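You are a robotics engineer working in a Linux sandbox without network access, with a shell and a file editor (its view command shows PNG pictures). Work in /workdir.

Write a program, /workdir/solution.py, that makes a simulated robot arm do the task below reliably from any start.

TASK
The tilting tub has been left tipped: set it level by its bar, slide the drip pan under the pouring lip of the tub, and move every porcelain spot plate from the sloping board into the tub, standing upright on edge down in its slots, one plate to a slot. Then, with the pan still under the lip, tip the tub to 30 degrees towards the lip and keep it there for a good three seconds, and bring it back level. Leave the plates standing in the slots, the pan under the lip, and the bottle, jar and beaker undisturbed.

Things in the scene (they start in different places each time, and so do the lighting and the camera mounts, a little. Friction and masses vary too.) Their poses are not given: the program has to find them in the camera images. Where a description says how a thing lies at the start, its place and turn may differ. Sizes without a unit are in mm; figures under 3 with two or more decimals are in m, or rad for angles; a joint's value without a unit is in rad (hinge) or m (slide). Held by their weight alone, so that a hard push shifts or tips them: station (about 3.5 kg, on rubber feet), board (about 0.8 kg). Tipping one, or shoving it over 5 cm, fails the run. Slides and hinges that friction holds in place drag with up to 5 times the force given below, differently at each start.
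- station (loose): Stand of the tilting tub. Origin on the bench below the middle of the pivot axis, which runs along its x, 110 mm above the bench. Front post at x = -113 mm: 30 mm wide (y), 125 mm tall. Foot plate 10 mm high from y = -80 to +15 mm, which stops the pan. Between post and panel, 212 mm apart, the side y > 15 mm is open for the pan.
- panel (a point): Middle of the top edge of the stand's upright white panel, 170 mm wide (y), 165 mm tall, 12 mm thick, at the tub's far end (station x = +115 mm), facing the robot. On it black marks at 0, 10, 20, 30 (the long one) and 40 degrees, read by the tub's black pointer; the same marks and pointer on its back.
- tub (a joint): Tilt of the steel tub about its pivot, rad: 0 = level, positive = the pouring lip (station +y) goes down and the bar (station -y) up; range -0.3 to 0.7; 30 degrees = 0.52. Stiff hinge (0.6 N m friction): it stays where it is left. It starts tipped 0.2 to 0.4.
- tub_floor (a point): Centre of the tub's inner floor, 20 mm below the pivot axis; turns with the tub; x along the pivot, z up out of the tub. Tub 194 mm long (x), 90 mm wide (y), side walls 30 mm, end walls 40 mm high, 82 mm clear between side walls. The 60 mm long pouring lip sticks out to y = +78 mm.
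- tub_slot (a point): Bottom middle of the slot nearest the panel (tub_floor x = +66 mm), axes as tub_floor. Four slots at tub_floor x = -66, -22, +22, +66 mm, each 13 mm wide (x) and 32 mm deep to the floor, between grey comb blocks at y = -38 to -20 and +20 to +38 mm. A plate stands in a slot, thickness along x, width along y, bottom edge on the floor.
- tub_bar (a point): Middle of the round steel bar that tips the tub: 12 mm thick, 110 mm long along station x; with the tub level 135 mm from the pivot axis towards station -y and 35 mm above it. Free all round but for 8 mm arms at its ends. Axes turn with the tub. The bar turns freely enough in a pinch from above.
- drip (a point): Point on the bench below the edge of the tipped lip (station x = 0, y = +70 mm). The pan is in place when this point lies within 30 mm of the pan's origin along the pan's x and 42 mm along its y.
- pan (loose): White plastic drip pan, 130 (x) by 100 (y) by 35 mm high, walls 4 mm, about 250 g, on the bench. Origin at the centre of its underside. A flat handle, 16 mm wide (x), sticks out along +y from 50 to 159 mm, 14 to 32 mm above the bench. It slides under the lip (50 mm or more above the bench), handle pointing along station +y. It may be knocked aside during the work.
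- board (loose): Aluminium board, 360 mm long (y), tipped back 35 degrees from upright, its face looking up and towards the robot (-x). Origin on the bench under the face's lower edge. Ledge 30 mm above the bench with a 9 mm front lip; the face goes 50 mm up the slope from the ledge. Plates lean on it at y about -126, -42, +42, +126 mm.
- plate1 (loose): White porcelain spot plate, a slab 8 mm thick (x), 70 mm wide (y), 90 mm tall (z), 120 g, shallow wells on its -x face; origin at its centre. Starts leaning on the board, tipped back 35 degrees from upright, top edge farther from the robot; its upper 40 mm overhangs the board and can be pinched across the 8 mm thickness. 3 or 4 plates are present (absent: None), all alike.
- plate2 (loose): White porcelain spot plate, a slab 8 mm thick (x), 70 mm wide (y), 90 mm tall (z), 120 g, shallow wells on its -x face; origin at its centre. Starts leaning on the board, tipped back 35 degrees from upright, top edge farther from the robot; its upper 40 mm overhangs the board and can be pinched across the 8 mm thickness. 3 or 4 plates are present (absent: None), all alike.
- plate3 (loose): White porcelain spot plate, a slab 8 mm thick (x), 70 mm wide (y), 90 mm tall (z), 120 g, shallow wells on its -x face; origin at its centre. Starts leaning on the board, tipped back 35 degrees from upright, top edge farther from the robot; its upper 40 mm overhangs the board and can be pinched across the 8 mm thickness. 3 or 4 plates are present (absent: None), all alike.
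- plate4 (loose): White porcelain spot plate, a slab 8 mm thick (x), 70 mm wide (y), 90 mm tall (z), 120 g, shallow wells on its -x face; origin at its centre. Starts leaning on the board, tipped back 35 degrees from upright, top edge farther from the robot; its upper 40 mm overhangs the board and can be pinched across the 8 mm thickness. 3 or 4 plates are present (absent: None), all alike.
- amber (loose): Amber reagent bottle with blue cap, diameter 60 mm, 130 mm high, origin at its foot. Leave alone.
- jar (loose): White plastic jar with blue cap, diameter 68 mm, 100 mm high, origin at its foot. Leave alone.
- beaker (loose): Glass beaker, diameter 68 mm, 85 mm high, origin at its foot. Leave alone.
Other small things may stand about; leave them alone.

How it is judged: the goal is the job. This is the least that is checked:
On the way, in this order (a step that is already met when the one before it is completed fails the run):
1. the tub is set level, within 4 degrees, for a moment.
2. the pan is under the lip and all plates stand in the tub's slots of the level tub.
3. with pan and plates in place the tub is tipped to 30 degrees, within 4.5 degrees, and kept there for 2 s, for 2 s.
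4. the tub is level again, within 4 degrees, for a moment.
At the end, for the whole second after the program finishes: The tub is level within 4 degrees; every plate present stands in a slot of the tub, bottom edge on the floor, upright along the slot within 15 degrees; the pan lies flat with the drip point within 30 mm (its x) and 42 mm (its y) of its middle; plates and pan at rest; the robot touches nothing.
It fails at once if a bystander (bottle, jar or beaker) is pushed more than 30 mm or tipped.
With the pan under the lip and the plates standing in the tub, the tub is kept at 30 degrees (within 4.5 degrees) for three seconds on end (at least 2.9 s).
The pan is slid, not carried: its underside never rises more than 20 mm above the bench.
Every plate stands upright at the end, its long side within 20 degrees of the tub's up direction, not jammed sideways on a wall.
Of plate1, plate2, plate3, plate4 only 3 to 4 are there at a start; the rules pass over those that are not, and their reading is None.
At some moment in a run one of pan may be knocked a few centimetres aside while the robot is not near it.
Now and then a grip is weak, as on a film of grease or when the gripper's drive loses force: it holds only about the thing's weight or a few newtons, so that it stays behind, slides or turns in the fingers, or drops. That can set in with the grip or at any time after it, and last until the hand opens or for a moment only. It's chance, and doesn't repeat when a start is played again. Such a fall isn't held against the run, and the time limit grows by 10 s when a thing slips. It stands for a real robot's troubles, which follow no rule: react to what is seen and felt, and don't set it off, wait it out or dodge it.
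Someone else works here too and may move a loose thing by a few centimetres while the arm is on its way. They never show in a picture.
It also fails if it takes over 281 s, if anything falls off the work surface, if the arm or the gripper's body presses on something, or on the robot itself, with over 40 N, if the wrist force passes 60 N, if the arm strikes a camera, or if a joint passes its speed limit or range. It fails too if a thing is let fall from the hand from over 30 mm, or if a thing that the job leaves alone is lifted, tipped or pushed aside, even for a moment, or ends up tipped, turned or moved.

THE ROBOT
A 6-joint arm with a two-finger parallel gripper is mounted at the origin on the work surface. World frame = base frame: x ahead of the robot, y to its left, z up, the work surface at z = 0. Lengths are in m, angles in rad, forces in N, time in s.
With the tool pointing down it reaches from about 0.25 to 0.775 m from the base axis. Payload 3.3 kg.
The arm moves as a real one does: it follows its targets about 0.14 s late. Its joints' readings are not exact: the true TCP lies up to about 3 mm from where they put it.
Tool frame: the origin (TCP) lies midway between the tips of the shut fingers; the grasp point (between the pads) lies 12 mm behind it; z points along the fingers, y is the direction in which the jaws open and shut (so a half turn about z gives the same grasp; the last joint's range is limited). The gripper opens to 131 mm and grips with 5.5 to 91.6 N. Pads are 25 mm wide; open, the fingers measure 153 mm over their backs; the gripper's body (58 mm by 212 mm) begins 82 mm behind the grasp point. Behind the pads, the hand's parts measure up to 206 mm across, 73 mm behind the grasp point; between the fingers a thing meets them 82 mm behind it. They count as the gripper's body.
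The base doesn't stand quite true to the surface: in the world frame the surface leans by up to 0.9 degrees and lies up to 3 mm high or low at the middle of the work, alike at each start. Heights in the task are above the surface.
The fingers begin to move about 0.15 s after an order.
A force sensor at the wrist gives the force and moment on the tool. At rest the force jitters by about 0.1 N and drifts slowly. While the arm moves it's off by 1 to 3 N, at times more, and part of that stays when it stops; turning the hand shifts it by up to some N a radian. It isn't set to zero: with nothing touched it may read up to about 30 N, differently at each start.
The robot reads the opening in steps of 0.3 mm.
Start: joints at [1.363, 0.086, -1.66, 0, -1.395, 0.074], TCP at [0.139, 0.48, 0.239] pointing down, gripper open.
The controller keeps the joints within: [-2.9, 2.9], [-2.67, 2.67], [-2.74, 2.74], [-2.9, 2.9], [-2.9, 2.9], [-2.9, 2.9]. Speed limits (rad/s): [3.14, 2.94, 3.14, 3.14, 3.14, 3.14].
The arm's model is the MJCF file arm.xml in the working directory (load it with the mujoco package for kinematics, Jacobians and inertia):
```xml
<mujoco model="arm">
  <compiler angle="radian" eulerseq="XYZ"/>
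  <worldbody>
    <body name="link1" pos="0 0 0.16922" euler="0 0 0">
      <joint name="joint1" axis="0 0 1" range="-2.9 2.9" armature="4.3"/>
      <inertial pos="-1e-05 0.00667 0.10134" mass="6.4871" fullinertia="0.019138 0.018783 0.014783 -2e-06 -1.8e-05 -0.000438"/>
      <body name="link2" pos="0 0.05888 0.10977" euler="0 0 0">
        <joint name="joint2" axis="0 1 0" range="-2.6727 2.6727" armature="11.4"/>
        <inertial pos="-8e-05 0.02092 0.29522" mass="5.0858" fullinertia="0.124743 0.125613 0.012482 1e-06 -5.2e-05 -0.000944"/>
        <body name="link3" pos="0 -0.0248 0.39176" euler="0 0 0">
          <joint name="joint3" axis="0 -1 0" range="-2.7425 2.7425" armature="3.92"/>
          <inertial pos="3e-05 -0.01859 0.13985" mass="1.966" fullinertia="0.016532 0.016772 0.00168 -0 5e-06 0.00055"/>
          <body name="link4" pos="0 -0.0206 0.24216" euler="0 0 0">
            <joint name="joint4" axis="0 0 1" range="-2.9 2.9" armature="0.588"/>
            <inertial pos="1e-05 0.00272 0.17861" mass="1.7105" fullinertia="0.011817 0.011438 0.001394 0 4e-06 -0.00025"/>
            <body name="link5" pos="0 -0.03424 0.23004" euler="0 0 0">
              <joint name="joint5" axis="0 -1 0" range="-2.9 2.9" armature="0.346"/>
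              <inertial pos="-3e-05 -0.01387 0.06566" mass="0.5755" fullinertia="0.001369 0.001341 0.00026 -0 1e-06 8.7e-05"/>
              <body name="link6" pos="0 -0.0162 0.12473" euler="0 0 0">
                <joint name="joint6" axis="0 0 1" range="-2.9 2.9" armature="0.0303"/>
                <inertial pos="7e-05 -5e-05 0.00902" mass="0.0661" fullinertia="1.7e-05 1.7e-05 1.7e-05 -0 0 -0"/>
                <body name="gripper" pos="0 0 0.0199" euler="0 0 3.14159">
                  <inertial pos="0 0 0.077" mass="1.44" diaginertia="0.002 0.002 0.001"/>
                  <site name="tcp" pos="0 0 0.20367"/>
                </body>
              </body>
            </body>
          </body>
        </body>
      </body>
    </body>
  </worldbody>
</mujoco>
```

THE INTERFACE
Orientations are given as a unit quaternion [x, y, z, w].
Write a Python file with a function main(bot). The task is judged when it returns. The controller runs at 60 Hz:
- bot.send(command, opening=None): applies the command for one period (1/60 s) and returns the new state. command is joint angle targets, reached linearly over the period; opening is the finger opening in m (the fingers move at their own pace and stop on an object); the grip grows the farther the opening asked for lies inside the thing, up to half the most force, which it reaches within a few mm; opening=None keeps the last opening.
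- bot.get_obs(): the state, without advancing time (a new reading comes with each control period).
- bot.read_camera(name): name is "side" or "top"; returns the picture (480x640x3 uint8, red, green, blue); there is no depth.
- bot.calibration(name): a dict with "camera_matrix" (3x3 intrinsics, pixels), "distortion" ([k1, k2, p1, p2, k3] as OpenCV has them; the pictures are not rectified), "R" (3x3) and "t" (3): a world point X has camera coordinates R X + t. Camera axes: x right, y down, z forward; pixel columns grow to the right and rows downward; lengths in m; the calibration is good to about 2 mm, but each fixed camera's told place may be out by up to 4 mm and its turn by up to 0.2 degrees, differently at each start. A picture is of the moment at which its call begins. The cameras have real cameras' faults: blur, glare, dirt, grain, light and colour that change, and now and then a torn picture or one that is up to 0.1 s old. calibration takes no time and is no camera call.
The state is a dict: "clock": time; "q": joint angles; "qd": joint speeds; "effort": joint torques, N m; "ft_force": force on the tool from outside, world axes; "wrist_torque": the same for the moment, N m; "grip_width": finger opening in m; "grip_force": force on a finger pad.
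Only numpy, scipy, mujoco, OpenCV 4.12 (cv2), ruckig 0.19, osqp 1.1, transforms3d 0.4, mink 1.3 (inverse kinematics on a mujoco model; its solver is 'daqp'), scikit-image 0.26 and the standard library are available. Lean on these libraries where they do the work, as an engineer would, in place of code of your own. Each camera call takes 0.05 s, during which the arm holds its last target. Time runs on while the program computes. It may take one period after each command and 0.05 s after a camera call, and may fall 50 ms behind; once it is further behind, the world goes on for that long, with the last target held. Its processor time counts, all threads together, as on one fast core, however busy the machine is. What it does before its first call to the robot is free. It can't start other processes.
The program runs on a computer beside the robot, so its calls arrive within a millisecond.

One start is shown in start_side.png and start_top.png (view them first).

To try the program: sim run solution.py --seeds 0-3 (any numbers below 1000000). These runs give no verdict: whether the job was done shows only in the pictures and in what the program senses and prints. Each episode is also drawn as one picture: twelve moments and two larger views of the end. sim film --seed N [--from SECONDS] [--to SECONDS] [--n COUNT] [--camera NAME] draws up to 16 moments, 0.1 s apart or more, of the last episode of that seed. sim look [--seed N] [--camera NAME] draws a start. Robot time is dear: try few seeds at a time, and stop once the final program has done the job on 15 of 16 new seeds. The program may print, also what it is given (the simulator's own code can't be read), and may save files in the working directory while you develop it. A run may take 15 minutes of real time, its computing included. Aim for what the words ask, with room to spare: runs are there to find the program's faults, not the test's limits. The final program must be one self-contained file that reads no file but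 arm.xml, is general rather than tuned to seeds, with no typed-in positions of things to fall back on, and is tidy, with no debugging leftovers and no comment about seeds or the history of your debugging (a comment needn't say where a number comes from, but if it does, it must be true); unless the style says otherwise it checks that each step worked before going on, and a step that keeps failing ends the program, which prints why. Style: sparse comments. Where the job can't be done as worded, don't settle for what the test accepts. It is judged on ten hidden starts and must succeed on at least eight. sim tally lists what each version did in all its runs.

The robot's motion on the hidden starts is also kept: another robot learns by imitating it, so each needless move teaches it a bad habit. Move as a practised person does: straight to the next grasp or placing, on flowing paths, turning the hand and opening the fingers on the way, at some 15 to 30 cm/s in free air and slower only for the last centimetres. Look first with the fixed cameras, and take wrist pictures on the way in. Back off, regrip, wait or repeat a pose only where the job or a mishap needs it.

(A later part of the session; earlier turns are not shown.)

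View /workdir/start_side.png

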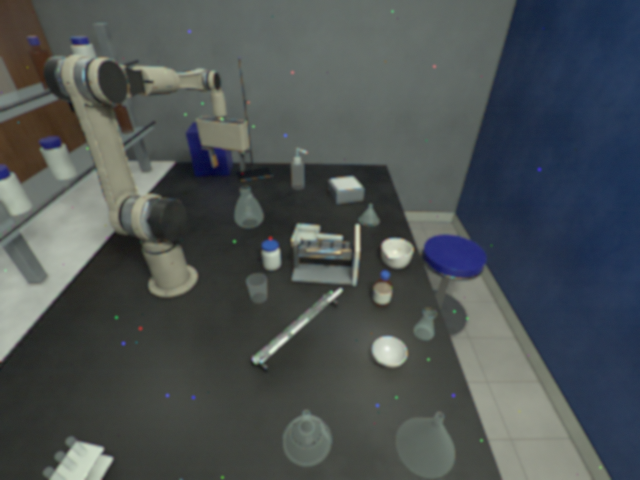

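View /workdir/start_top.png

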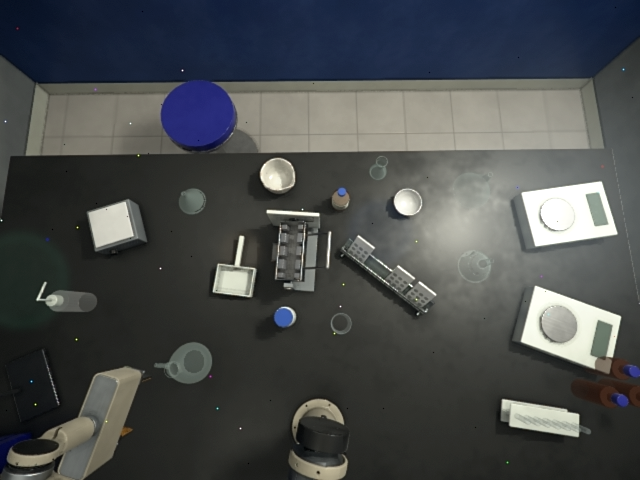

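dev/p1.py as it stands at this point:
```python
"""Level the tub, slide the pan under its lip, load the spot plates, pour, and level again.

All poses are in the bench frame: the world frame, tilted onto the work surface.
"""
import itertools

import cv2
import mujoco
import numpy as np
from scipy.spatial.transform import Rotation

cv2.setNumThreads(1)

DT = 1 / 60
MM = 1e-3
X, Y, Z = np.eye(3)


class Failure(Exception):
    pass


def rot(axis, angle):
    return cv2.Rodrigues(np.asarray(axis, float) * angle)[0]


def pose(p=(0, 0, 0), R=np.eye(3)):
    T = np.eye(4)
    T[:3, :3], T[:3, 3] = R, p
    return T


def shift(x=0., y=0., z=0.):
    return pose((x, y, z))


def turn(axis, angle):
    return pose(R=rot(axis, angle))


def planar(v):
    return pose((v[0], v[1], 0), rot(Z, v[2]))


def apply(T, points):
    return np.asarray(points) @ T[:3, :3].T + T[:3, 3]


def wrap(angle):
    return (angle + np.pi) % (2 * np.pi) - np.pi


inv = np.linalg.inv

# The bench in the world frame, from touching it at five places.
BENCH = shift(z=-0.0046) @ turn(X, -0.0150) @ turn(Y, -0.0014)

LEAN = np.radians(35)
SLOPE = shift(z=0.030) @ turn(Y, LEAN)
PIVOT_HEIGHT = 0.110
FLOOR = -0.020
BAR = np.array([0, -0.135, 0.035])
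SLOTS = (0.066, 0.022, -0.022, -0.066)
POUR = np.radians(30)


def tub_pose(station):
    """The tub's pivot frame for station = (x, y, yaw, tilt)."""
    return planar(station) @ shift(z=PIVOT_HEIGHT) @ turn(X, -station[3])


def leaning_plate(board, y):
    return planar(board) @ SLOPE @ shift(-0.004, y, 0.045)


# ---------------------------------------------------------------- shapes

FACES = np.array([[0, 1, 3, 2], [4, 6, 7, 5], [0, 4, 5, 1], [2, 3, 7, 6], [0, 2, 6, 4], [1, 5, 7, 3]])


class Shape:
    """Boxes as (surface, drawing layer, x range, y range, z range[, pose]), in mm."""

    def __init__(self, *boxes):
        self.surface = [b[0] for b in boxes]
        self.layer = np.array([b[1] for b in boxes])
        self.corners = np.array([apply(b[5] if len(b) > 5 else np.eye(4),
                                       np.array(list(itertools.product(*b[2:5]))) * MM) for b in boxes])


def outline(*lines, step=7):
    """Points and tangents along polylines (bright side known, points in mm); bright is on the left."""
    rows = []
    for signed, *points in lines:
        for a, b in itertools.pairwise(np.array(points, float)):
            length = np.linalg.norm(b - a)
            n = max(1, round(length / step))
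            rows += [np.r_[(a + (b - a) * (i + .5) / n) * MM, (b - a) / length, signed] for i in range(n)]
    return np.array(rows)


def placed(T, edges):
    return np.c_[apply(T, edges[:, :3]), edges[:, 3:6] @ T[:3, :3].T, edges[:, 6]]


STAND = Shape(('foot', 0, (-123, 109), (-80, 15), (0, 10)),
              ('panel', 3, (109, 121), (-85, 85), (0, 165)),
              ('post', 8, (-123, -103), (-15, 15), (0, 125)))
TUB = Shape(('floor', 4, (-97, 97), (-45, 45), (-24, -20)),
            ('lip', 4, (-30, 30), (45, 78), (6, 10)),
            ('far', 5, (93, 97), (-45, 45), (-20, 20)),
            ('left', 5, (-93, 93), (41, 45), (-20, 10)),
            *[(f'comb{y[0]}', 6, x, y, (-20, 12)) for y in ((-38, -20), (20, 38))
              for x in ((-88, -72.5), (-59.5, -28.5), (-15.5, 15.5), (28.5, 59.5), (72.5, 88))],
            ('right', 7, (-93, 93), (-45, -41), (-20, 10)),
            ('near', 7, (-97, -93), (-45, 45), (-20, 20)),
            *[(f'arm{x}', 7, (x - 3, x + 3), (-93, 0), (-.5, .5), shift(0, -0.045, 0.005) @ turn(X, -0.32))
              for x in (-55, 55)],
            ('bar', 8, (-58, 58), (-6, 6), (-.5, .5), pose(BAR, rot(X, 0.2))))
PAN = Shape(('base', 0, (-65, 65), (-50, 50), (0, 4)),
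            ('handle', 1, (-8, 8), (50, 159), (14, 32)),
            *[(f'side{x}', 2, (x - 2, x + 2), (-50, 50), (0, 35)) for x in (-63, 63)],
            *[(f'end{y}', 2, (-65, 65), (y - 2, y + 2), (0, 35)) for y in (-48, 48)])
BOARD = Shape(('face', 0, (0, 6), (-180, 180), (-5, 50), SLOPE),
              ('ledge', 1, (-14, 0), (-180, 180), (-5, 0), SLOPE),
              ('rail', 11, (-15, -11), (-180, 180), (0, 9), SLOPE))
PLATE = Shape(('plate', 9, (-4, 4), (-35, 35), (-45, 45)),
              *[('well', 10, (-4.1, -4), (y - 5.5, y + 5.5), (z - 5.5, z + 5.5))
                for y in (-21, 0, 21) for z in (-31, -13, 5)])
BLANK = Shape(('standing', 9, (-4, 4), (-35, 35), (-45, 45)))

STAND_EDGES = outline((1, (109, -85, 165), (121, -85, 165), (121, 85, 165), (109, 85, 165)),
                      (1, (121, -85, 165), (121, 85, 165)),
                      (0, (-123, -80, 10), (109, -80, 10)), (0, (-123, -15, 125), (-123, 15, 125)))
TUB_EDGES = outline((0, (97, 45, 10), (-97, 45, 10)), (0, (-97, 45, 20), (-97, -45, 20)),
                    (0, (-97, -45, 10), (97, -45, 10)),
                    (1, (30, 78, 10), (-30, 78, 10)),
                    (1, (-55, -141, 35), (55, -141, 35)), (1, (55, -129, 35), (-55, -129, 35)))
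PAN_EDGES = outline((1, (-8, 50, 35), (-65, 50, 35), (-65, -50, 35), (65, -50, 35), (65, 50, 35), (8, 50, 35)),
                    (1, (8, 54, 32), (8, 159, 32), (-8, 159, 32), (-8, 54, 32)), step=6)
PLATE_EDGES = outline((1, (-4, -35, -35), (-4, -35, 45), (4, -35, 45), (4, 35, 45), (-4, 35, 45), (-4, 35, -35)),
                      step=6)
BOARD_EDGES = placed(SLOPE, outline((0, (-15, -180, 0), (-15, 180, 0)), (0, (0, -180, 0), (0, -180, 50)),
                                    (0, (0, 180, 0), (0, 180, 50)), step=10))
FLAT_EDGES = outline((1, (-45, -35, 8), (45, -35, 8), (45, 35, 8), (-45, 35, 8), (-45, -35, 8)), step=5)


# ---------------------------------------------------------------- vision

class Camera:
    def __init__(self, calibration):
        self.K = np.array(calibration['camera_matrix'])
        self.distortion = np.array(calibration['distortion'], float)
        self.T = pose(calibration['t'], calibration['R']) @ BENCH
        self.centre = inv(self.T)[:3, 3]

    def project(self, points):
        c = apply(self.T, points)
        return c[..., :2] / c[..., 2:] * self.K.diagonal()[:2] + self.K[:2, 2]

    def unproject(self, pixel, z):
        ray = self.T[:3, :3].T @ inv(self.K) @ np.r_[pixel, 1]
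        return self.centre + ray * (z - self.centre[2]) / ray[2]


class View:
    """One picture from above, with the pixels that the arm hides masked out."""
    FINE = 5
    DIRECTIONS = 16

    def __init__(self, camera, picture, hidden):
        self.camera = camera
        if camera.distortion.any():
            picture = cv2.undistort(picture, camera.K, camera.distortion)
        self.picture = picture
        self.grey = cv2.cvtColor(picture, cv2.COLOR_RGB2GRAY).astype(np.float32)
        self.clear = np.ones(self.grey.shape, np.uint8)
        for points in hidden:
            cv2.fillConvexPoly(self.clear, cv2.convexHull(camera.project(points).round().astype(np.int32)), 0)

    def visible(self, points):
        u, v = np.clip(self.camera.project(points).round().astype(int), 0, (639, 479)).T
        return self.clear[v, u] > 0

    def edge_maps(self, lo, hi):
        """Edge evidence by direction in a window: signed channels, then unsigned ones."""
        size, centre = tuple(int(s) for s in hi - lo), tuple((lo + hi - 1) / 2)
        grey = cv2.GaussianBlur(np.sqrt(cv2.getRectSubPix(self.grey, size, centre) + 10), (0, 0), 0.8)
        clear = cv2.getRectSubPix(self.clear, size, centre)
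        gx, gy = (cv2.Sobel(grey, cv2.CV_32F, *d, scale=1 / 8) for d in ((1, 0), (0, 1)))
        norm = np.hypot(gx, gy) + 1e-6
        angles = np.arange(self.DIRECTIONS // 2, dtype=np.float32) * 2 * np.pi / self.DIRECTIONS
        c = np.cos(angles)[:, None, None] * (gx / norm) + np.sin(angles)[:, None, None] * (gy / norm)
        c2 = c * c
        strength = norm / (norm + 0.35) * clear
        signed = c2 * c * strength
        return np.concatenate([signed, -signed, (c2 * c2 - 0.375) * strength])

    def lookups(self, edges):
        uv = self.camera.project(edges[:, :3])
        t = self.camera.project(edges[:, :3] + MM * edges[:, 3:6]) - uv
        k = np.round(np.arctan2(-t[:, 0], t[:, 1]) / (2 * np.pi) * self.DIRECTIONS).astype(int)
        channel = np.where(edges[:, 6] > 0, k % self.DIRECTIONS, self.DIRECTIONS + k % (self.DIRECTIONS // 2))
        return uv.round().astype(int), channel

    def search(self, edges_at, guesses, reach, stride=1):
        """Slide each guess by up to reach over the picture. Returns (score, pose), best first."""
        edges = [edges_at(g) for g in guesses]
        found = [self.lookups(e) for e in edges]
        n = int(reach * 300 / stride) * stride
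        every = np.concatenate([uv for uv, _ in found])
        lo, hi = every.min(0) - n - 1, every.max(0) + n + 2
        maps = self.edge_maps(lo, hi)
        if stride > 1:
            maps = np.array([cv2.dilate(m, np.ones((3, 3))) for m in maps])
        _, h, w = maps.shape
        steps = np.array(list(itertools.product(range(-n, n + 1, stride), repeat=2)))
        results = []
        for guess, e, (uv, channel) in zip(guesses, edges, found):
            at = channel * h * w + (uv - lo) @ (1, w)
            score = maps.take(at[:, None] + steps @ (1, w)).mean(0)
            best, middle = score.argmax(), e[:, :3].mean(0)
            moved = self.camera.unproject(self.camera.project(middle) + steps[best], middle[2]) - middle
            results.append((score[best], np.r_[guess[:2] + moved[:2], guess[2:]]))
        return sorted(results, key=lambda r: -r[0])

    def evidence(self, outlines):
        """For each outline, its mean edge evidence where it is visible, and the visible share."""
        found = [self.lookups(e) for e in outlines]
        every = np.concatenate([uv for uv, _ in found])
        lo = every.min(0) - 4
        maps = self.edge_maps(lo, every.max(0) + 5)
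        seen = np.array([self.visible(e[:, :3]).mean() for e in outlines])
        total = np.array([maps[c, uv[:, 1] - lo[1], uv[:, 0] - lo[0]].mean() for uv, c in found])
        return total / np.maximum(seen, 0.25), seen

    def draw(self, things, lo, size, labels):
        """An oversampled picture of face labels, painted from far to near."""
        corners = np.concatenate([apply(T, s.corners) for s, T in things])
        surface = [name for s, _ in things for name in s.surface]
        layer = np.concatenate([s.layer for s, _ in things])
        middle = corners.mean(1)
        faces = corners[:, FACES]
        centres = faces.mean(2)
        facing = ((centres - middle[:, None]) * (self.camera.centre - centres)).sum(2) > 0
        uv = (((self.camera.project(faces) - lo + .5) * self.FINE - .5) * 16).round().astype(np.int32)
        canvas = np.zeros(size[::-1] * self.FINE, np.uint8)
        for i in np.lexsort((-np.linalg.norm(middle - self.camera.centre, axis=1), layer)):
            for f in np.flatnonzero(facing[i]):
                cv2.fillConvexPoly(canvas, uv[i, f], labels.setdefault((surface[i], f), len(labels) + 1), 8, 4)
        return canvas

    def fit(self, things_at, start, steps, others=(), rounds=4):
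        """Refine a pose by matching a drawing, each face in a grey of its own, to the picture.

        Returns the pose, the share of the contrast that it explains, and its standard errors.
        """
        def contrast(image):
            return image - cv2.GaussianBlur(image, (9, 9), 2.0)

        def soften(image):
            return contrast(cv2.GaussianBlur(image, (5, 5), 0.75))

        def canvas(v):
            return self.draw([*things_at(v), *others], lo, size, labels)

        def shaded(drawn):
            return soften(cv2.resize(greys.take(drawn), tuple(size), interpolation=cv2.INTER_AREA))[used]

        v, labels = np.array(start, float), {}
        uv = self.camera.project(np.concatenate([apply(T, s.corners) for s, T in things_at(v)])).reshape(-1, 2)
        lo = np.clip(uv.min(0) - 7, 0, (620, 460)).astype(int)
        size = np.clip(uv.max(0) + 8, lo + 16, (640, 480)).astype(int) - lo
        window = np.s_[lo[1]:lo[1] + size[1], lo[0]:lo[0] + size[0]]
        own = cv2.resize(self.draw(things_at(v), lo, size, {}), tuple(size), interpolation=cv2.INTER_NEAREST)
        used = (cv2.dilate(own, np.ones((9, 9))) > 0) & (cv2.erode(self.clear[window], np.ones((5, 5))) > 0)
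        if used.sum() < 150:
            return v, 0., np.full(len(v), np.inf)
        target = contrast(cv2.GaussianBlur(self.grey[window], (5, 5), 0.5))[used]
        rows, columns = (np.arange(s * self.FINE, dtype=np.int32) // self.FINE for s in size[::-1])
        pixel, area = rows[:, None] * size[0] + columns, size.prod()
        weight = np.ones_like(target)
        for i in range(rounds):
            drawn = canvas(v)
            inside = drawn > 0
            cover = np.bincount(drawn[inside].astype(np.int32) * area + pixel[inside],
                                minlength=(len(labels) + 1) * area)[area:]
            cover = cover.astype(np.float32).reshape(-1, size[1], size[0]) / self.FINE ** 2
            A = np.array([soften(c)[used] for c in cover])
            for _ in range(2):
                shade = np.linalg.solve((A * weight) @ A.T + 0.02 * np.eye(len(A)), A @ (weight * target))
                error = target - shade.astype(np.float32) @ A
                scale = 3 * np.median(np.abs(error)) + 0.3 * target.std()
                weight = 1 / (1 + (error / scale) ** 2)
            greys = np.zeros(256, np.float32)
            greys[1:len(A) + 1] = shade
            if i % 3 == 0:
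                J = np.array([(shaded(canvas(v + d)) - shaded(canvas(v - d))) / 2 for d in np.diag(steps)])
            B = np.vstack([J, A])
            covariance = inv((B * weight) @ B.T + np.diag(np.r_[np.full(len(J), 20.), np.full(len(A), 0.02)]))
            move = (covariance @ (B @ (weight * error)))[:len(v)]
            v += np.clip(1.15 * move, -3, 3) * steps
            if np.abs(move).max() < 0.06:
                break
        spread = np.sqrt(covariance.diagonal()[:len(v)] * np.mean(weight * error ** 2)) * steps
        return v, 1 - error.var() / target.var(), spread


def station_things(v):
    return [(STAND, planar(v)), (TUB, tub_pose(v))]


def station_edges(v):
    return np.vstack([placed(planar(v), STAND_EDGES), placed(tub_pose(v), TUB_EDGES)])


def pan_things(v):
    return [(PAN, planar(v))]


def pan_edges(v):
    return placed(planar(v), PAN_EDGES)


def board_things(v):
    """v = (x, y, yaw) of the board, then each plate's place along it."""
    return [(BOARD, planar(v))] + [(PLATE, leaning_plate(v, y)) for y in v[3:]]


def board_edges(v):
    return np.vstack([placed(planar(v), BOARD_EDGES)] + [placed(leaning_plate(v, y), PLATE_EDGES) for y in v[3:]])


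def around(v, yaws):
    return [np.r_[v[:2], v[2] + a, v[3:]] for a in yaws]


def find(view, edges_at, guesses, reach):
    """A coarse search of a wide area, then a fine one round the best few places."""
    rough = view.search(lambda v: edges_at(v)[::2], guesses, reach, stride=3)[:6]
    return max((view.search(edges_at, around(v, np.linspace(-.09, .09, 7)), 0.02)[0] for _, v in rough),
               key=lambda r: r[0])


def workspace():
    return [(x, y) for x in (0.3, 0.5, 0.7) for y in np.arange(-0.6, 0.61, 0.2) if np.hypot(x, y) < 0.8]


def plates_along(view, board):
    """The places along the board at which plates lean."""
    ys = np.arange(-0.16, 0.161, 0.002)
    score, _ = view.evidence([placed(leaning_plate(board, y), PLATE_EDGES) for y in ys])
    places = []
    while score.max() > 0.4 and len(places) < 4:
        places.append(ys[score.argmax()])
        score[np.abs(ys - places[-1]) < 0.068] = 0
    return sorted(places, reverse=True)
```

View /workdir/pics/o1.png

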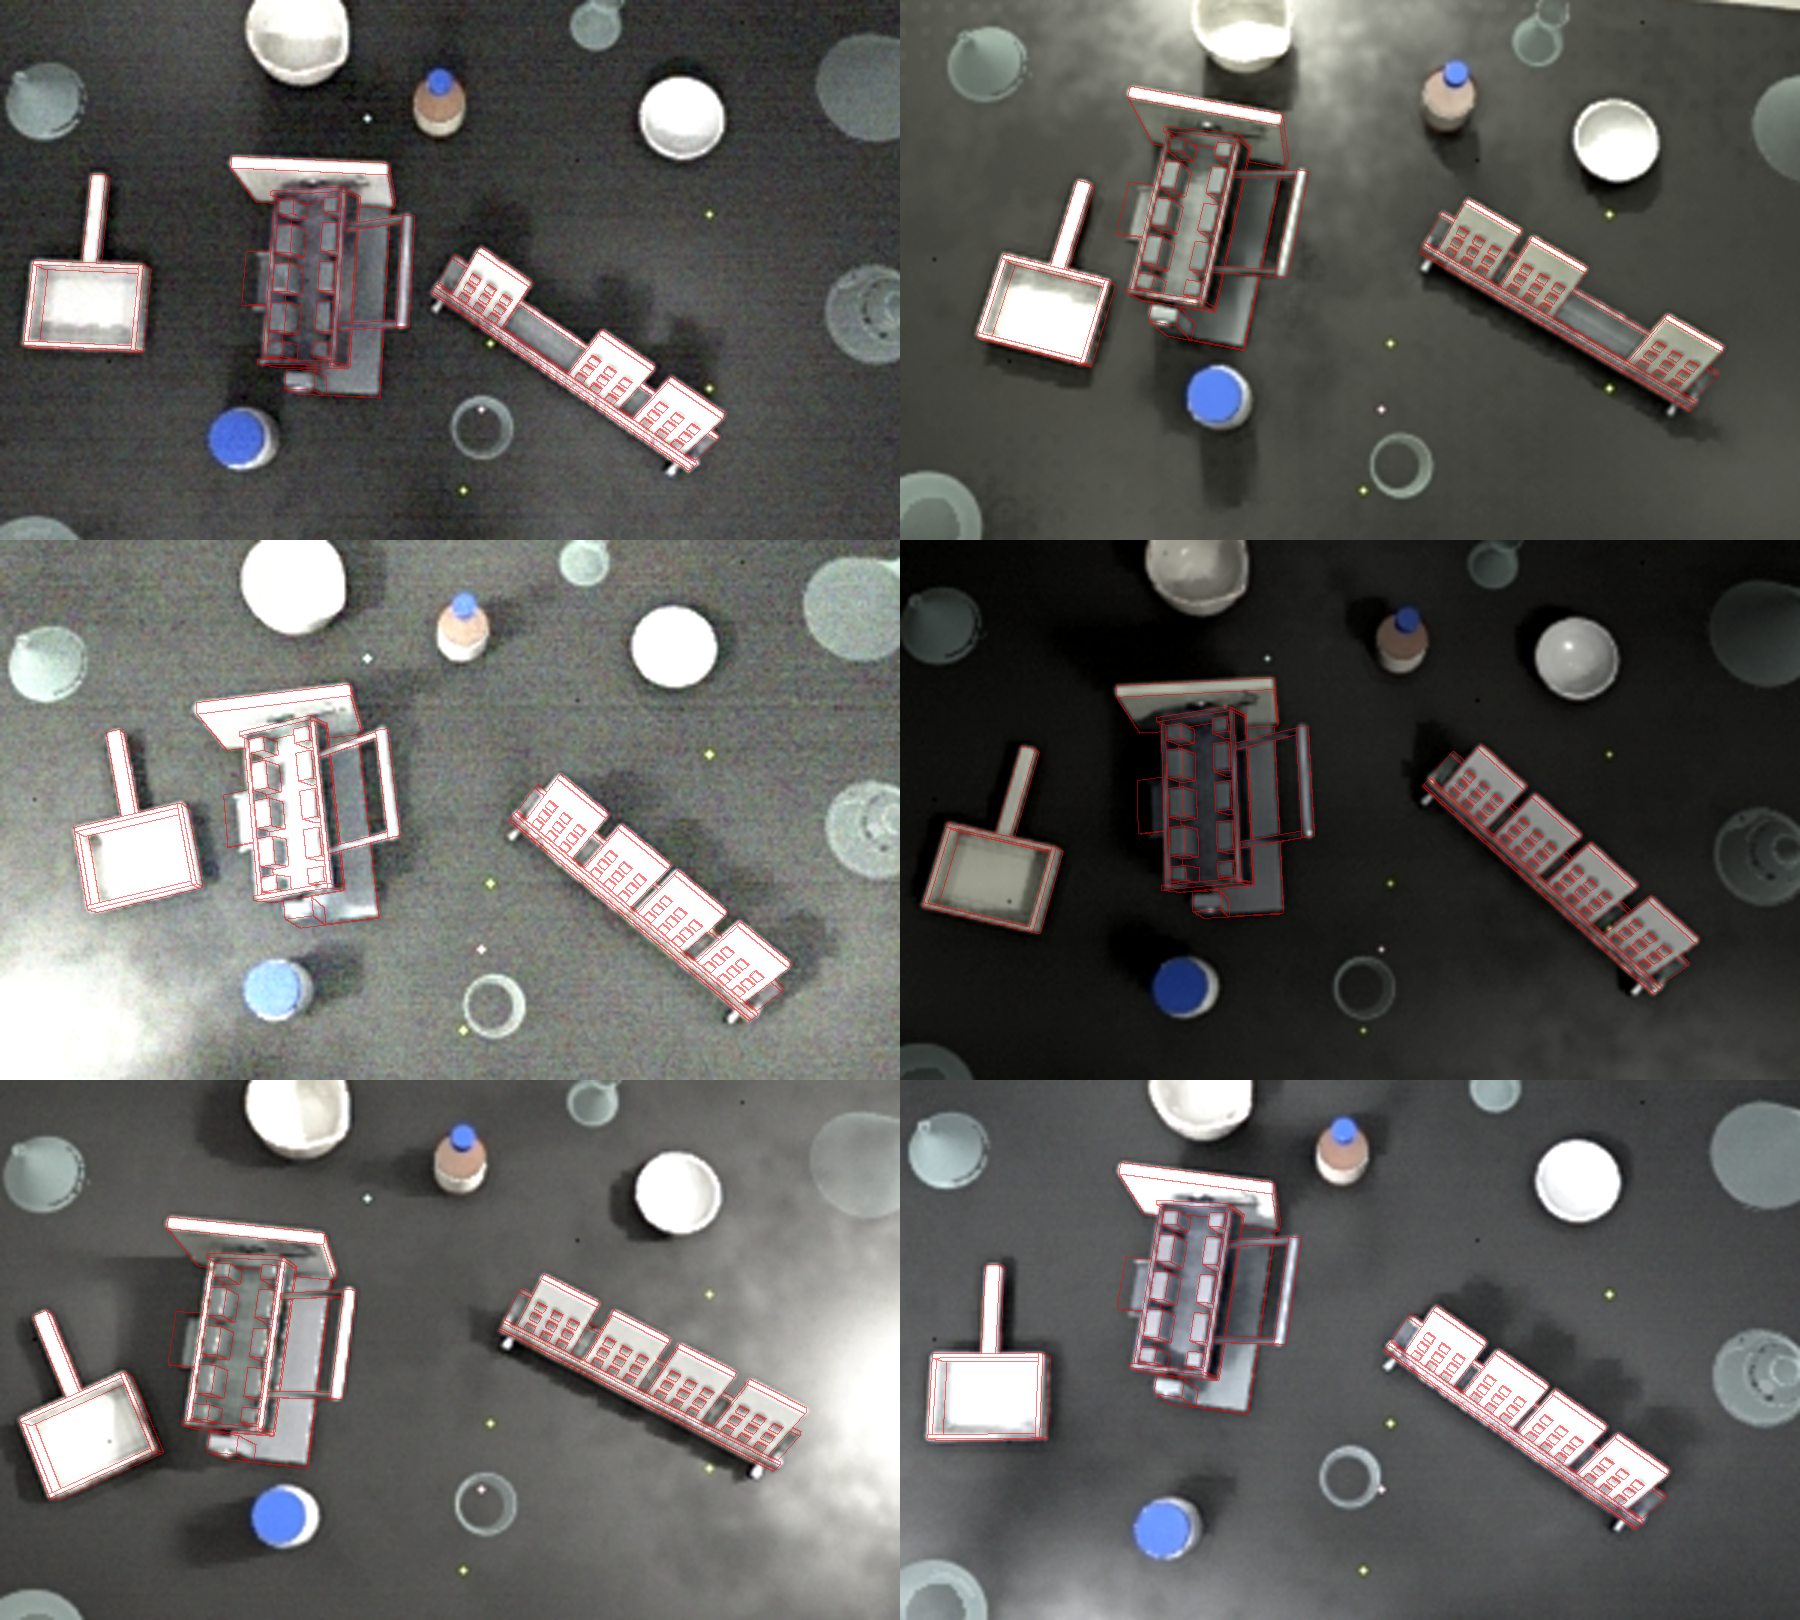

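```bash
cd /workdir; cat > dev/avg.py <<'E'
import sys,pickle
sys.path.insert(0,'dev')
from p1 import *
R=pickle.load(open('data/res.pkl','rb'))
def avg(Tf,xr,yr,k=4):
    acc=0
    xs=np.arange(xr[1],xr[0],-1/k);ys=np.arange(yr[1],yr[0],-1/k)
    P=np.stack([*np.meshgrid(xs,ys,indexing='ij'),np.zeros((len(xs),len(ys)))],-1)*MM
    for f,st,pan,b in R:
        d=pickle.load(open(f,'rb'));cam=Camera(d['cal_top']);g=np.mean(d['top'],(0,3)).astype(np.float32)
        uv=cam.project(apply(Tf(st,pan,b),P)).astype(np.float32);im=cv2.remap(g,uv[...,0],uv[...,1],cv2.INTER_CUBIC);acc=acc+(im-im.mean())/im.std()
    im=cv2.cvtColor(cv2.normalize(acc,None,0,255,cv2.NORM_MINMAX).astype(np.uint8),cv2.COLOR_GRAY2BGR)
    for x in range(-200,200,10):
        for y in range(-200,200,10):
            cv2.circle(im,(int((yr[1]-y)*k),int((xr[1]-x)*k)),3 if x%50==0 and y%50==0 else 1,(0,0,255),-1)
    return im
a=avg(lambda s,p,b:tub_pose(s)@shift(z=.012),(-140,140),(-160,100))
c=avg(lambda s,p,b:leaning_plate(b,b[3])@shift(-.004)@turn(Y,-np.pi/2),(-80,60),(-70,80))
e=avg(lambda s,p,b:tub_pose(s)@shift(z=-.018),(-70,70),(-50,100))
cv2.imwrite('pics/z.png',np.hstack([a,np.vstack([c,e])]))
E
python dev/avg.py
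```

View /workdir/pics/z.png

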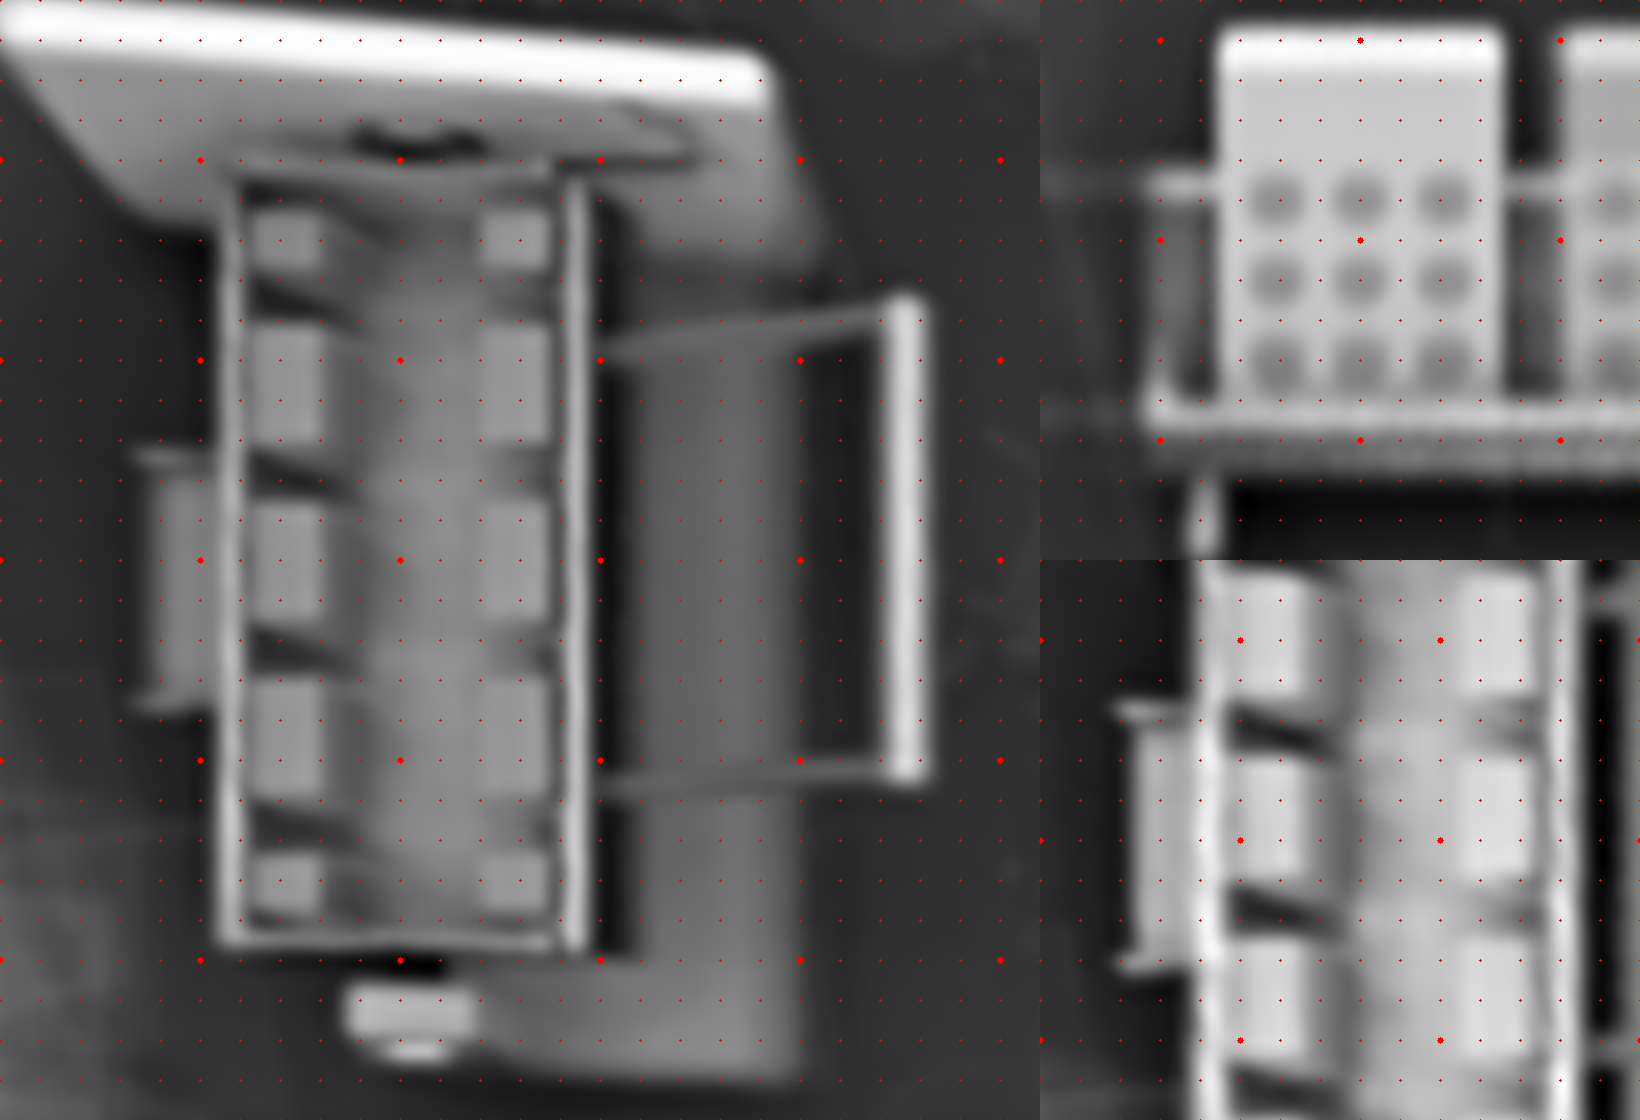

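```bash
cd /workdir; python - <<'E'
s=open('dev/p1.py').read()
s=s.replace("('post', 8, (-123, -103)","('hub', 3, (99, 109), (-15, 15), (100, 122)),\n              ('post', 8, (-120, -106)")
s=s.replace("('hub', 3,","('hub', 3.5,")
s=s.replace("('lip', 4, (-30, 30), (45, 78), (6, 10)),","('lip', 3.5, (-33, 33), (45, 78), (-24, -20)),\n            ('pointer', 3.5, (99, 103), (-75, -35), (-1, 1)),")
s=s.replace("(1, (30, 78, 10), (-30, 78, 10)),","(0, (30, 78, -20), (-30, 78, -20)),")
s=s.replace("(x - 3, x + 3), (-93, 0), (-.5, .5), shift(0, -0.045, 0.005) @ turn(X, -0.32))","(x - 3.5, x + 3.5), (-93, 0), (-.5, .5), shift(y=-0.045) @ turn(X, -0.37))")
s=s.replace("('bar', 8, (-58, 58)","('bar', 8, (-60, 60)")
s=s.replace("(y - 5.5, y + 5.5), (z - 5.5, z + 5.5))","(y - 6, y + 6), (z - 6, z + 6))").replace("(-31, -13, 5)","(-30, -10, 10)")
open('dev/p1.py','w').write(s)
E
export OMP_NUM_THREADS=1 OPENBLAS_NUM_THREADS=1; python dev/vt.py | cut -c1-150
cat > dev/r.py <<'E'
import sys,pickle
sys.path.insert(0,'dev')
from p1 import *
np.set_printoptions(precision=3,suppress=True,linewidth=220)
R=pickle.load(open('data/res.pkl','rb'))
def dist(T):
    w=apply(BENCH@T,(0,0,.3483));return np.sqrt(w[0]**2+w[1]**2-.0208**2+(w[2]-.279)**2)
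for f,st,pan,b in R:
    print(np.array([dist(leaning_plate(b,y)@shift(z=.015+.04)) for y in (.126,.042,-.042,-.126)]),np.array([min(dist(leaning_plate(b,y)@shift(z=.027+.04)@turn(X,a)@shift(z=-.012)) for a in (-.35,0,.35)) for y in (.126,.042,-.042,-.126)]), round(dist(planar(st)@shift(.066,0,.26)),3))
# repeatability from single frames
for f,st,pan,b in R:
    d=pickle.load(open(f,'rb'));cam=Camera(d['cal_top'])
    o=np.array([View(cam,im,[]).fit(station_things,st+np.random.randn(4)*[.001,.001,.01,.02],[.0015,.0015,.012,.025],rounds=4)[0]-st for im in d['top']])
    print(o.mean(0)*1000,o.std(0)*1000)
E
python dev/r.py
```

```text
0 st [ 0.5761  0.1426 -0.1495  0.3699] 0.48 0.70 pan [-0.181  0.157 -1.576] 0.73 0.83 b [ 0.445 -0.243 -0.719  0.127  0.04  -0.041 -0.124] 0.69 0.80 [
1 st [0.5156 0.1942 0.1336 0.2687] 0.52 0.77 pan [-0.107  0.182 -1.711] 0.81 0.93 b [ 0.51  -0.221 -0.608  0.127  0.04  -0.043 -0.123] 0.68 0.82 [0.12
2 st [ 0.5716  0.14   -0.1287  0.3244] 0.59 0.75 pan [-0.076  0.146 -1.439] 0.79 0.88 b [ 0.453 -0.295 -0.808  0.13   0.041 -0.043] 0.55 0.87 [0.09 0.
3 st [ 0.5806  0.1033 -0.1282  0.3246] 0.53 0.80 pan [-0.173  0.238 -1.402] 0.80 0.89 b [ 0.457 -0.222 -0.447  0.127  0.039 -0.122] 0.50 0.79 [0.1  0.
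4 st [ 0.5831  0.1042 -0.0701  0.2324] 0.55 0.73 pan [-0.129  0.285 -1.341] 0.75 0.80 b [ 0.519 -0.237 -0.695  0.129  0.044 -0.038] 0.54 0.85 [0.1  0.
5 st [0.5544 0.0904 0.024  0.2277] 0.56 0.77 pan [-0.093  0.267 -1.644] 0.77 0.85 b [ 0.436 -0.281 -0.602  0.124  0.044 -0.127] 0.55 0.80 [0.11 0.05 0
6 st [ 0.544   0.104  -0.0366  0.4032] 0.52 0.78 pan [-0.033  0.272 -1.567] 0.81 0.92 b [ 0.45  -0.19  -0.599  0.124 -0.039 -0.129] 0.50 0.77 [0.1  0.
7 st [ 0.5897  0.1551 -0.0802  0.27  ] 0.51 0.76 pan [-0.123  0.157 -1.627] 0.79 0.90 b [ 0.532 -0.28  -0.436  0.127  0.043 -0.128] 0.52 0.80 [0.1  0.
8 st [0.5649 0.1353 0.0789 0.3489] 0.55 0.80 pan [-0.017  0.199 -1.46 ] 0.68 0.85 b [ 0.442 -0.258 -0.755  0.129  0.04  -0.04  -0.128] 0.65 0.70 [0.13
9 st [0.5537 0.1015 0.0843 0.3815] 0.57 0.80 pan [-0.064  0.258 -1.853] 0.75 0.91 b [ 0.482 -0.297 -0.722  0.127  0.045 -0.038 -0.126] 0.70 0.81 [0.16
10 st [ 0.5512  0.1846 -0.0971  0.2659] 0.56 0.84 pan [-0.113  0.175 -1.034] 0.82 0.90 b [ 0.513 -0.278 -0.479  0.129  0.04  -0.043 -0.129] 0.62 0.67 
11 st [ 0.5932  0.1319 -0.105   0.3026] 0.53 0.76 pan [-0.145  0.228 -1.43 ] 0.82 0.88 b [ 0.451 -0.255 -0.597  0.124  0.039 -0.04  -0.124] 0.65 0.75 
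12 st [ 0.5047  0.0618 -0.1381  0.2312] 0.45 0.73 pan [-0.127  0.303 -1.284] 0.67 0.89 b [ 0.469 -0.283 -0.647  0.127 -0.045 -0.128] 0.41 0.64 [0.11 0
13 st [ 0.5892  0.1336 -0.0749  0.2196] 0.55 0.77 pan [-0.097  0.204 -1.572] 0.64 0.80 b [ 0.449 -0.18  -0.388  0.13   0.045 -0.039 -0.127] 0.69 0.86 
14 st [0.5453 0.1619 0.1093 0.322 ] 0.57 0.83 pan [-0.099  0.145 -1.618] 0.80 0.89 b [ 0.512 -0.202 -0.612  0.045 -0.044 -0.125] 0.40 0.77 [0.15 0.04 
15 st [ 0.5637  0.1677 -0.1361  0.3021] 0.51 0.83 pan [-0.115  0.116 -1.424] 0.80 0.92 b [ 0.517 -0.231 -0.628  0.042 -0.046 -0.124] 0.38 0.69 [0.13 0
16 st [ 0.5521  0.0904 -0.046   0.3126] 0.54 0.80 pan [-0.095  0.271 -1.626] 0.77 0.89 b [ 0.404 -0.26  -0.857  0.127  0.042 -0.037 -0.127] 0.60 0.70 
17 st [ 0.5366  0.0738 -0.0412  0.2586] 0.57 0.74 pan [-0.09   0.237 -1.629] 0.77 0.83 b [ 0.466 -0.293 -0.697  0.125 -0.04  -0.128] 0.52 0.79 [0.1  0
18 st [ 0.5292  0.0948 -0.1299  0.2544] 0.56 0.80 pan [-0.067  0.225 -1.385] 0.81 0.92 b [ 0.447 -0.271 -0.856  0.124  0.04  -0.043] 0.49 0.68 [0.16 0
19 st [0.566  0.0627 0.0079 0.2768] 0.57 0.77 pan [-0.19   0.255 -1.788] 0.79 0.90 b [ 0.417 -0.26  -0.625  0.127  0.041 -0.046] 0.54 0.73 [0.15 0.09 
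20 st [ 0.5649  0.0919 -0.1239  0.3266] 0.49 0.65 pan [-0.098  0.183 -1.345] 0.79 0.88 b [ 0.482 -0.186 -0.539  0.123  0.043 -0.042 -0.131] 0.66 0.75 
21 st [ 0.5906  0.1523 -0.1228  0.3914] 0.51 0.77 pan [-0.173  0.153 -1.598] 0.69 0.84 b [ 0.466 -0.205 -0.575  0.128 -0.04  -0.128] 0.46 0.67 [0.15 0
22 st [0.5736 0.0978 0.0433 0.2985] 0.54 0.76 pan [-0.031  0.23  -1.545] 0.82 0.90 b [ 0.553 -0.234 -0.65   0.123  0.041 -0.044] 0.54 0.83 [0.15 0.07 
23 st [ 0.5428  0.1378 -0.1196  0.3269] 0.56 0.82 pan [-0.077  0.164 -1.235] 0.77 0.89 b [ 0.461 -0.268 -0.522  0.126  0.043 -0.044 -0.127] 0.55 0.76 
[0.792 0.771 0.758 0.755] [0.751 0.742 0.742 0.748] 0.731
[0.839 0.819 0.807 0.804] [0.8   0.791 0.792 0.797] 0.696
[0.825 0.803 0.79  0.785] [0.783 0.773 0.772 0.78 ] 0.727
[0.779 0.77  0.769 0.778] [0.754 0.758 0.758 0.754] 0.729
[0.856 0.833 0.817 0.81 ] [0.812 0.8   0.796 0.8  ] 0.732
[0.791 0.781 0.779 0.786] [0.765 0.766 0.77  0.764] 0.706
[0.772 0.752 0.741 0.739] [0.733 0.725 0.726 0.73 ] 0.698
[0.866 0.86  0.863 0.873] [0.847 0.852 0.848 0.847] 0.747
[0.796 0.775 0.762 0.758] [0.755 0.745 0.745 0.752] 0.723
[0.847 0.829 0.819 0.818] [0.811 0.804 0.806 0.808] 0.708
[0.851 0.844 0.845 0.853] [0.829 0.833 0.832 0.83 ] 0.72
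[0.794 0.781 0.776 0.78 ] [0.764 0.762 0.77  0.763] 0.745
[0.825 0.811 0.805 0.807] [0.794 0.791 0.796 0.792] 0.658
[0.756 0.746 0.745 0.754] [0.731 0.734 0.735 0.731] 0.742
[0.836 0.814 0.8   0.795] [0.794 0.783 0.781 0.789] 0.713
[0.849 0.829 0.816 0.813] [0.81  0.8   0.8   0.806] 0.726
[0.767 0.742 0.726 0.72 ] [0.721 0.709 0.706 0.714] 0.704
[0.83  0.813 0.805 0.806] [0.796 0.791 0.795 0.794] 0.688
[0.81  0.784 0.766 0.757] [0.762 0.748 0.743 0.747] 0.683
[0.767 0.754 0.75  0.755] [0.738 0.737 0.744 0.737] 0.713
[0.799 0.78  0.771 0.77 ] [0.762 0.755 0.758 0.759] 0.714
[0.791 0.773 0.764 0.764] [0.755 0.749 0.752 0.752] 0.746
[0.885 0.862 0.848 0.841] [0.842 0.83  0.827 0.832] 0.724
[0.803 0.794 0.794 0.803] [0.779 0.782 0.783 0.779] 0.702
[ 0.077  0.066 -0.515  2.743] [0.079 0.072 0.84  2.431]
[-0.012 -0.007  0.208  1.657] [0.026 0.024 0.169 2.352]
[-0.048 -0.037  0.09   0.342] [0.047 0.08  0.535 1.268]
[-0.047  0.094 -0.04   1.187] [0.116 0.106 0.581 7.774]
[-0.042  0.068 -0.426 -4.844] [0.032 0.069 0.364 3.39 ]
[ 0.023 -0.077  0.057 -0.715] [0.039 0.031 0.384 0.997]
[-0.016  0.155 -0.06  -1.419] [0.052 0.131 0.402 2.186]
[ 0.002 -0.053 -0.682  3.136] [0.053 0.065 0.281 2.943]
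[-0.061 -0.002 -0.285  0.493] [0.099 0.058 0.567 2.032]
[  0.05   -0.157   0.997 -11.142] [0.023 0.049 0.12  2.145]
[ 0.066  0.008 -0.217  0.46 ] [0.022 0.045 0.466 2.632]
[-0.102 -0.149 -0.579  4.801] [0.035 0.063 0.3   2.421]
[ 0.103  0.073 -0.973 -3.446] [0.119 0.038 0.489 2.349]
[-0.019  0.013 -0.253  1.027] [0.015 0.011 0.227 1.713]
[ 0.001 -0.008  0.319 -0.814] [0.013 0.026 0.203 1.054]
[-0.038 -0.012 -0.516  4.246] [0.019 0.024 0.359 2.572]
[ 0.014  0.059  0.256 -1.78 ] [0.038 0.077 0.966 1.846]
[-0.071 -0.036  0.336  1.353] [0.076 0.06  0.565 1.804]
[ 0.008 -0.018  0.51  -1.354] [0.015 0.043 0.562 2.033]
[ 0.037 -0.042  0.053 -1.387] [0.331 0.051 0.68  1.724]
[ 0.033  0.253 -1.078 -1.662] [0.07  0.055 0.412 1.711]
[-0.06  -0.146 -0.585  3.379] [0.021 0.117 0.121 2.654]
[0.067 0.02  0.05  1.365] [0.103 0.047 0.799 0.93 ]
[-0.018  0.012  0.075  1.135] [0.055 0.036 0.451 1.894]
```

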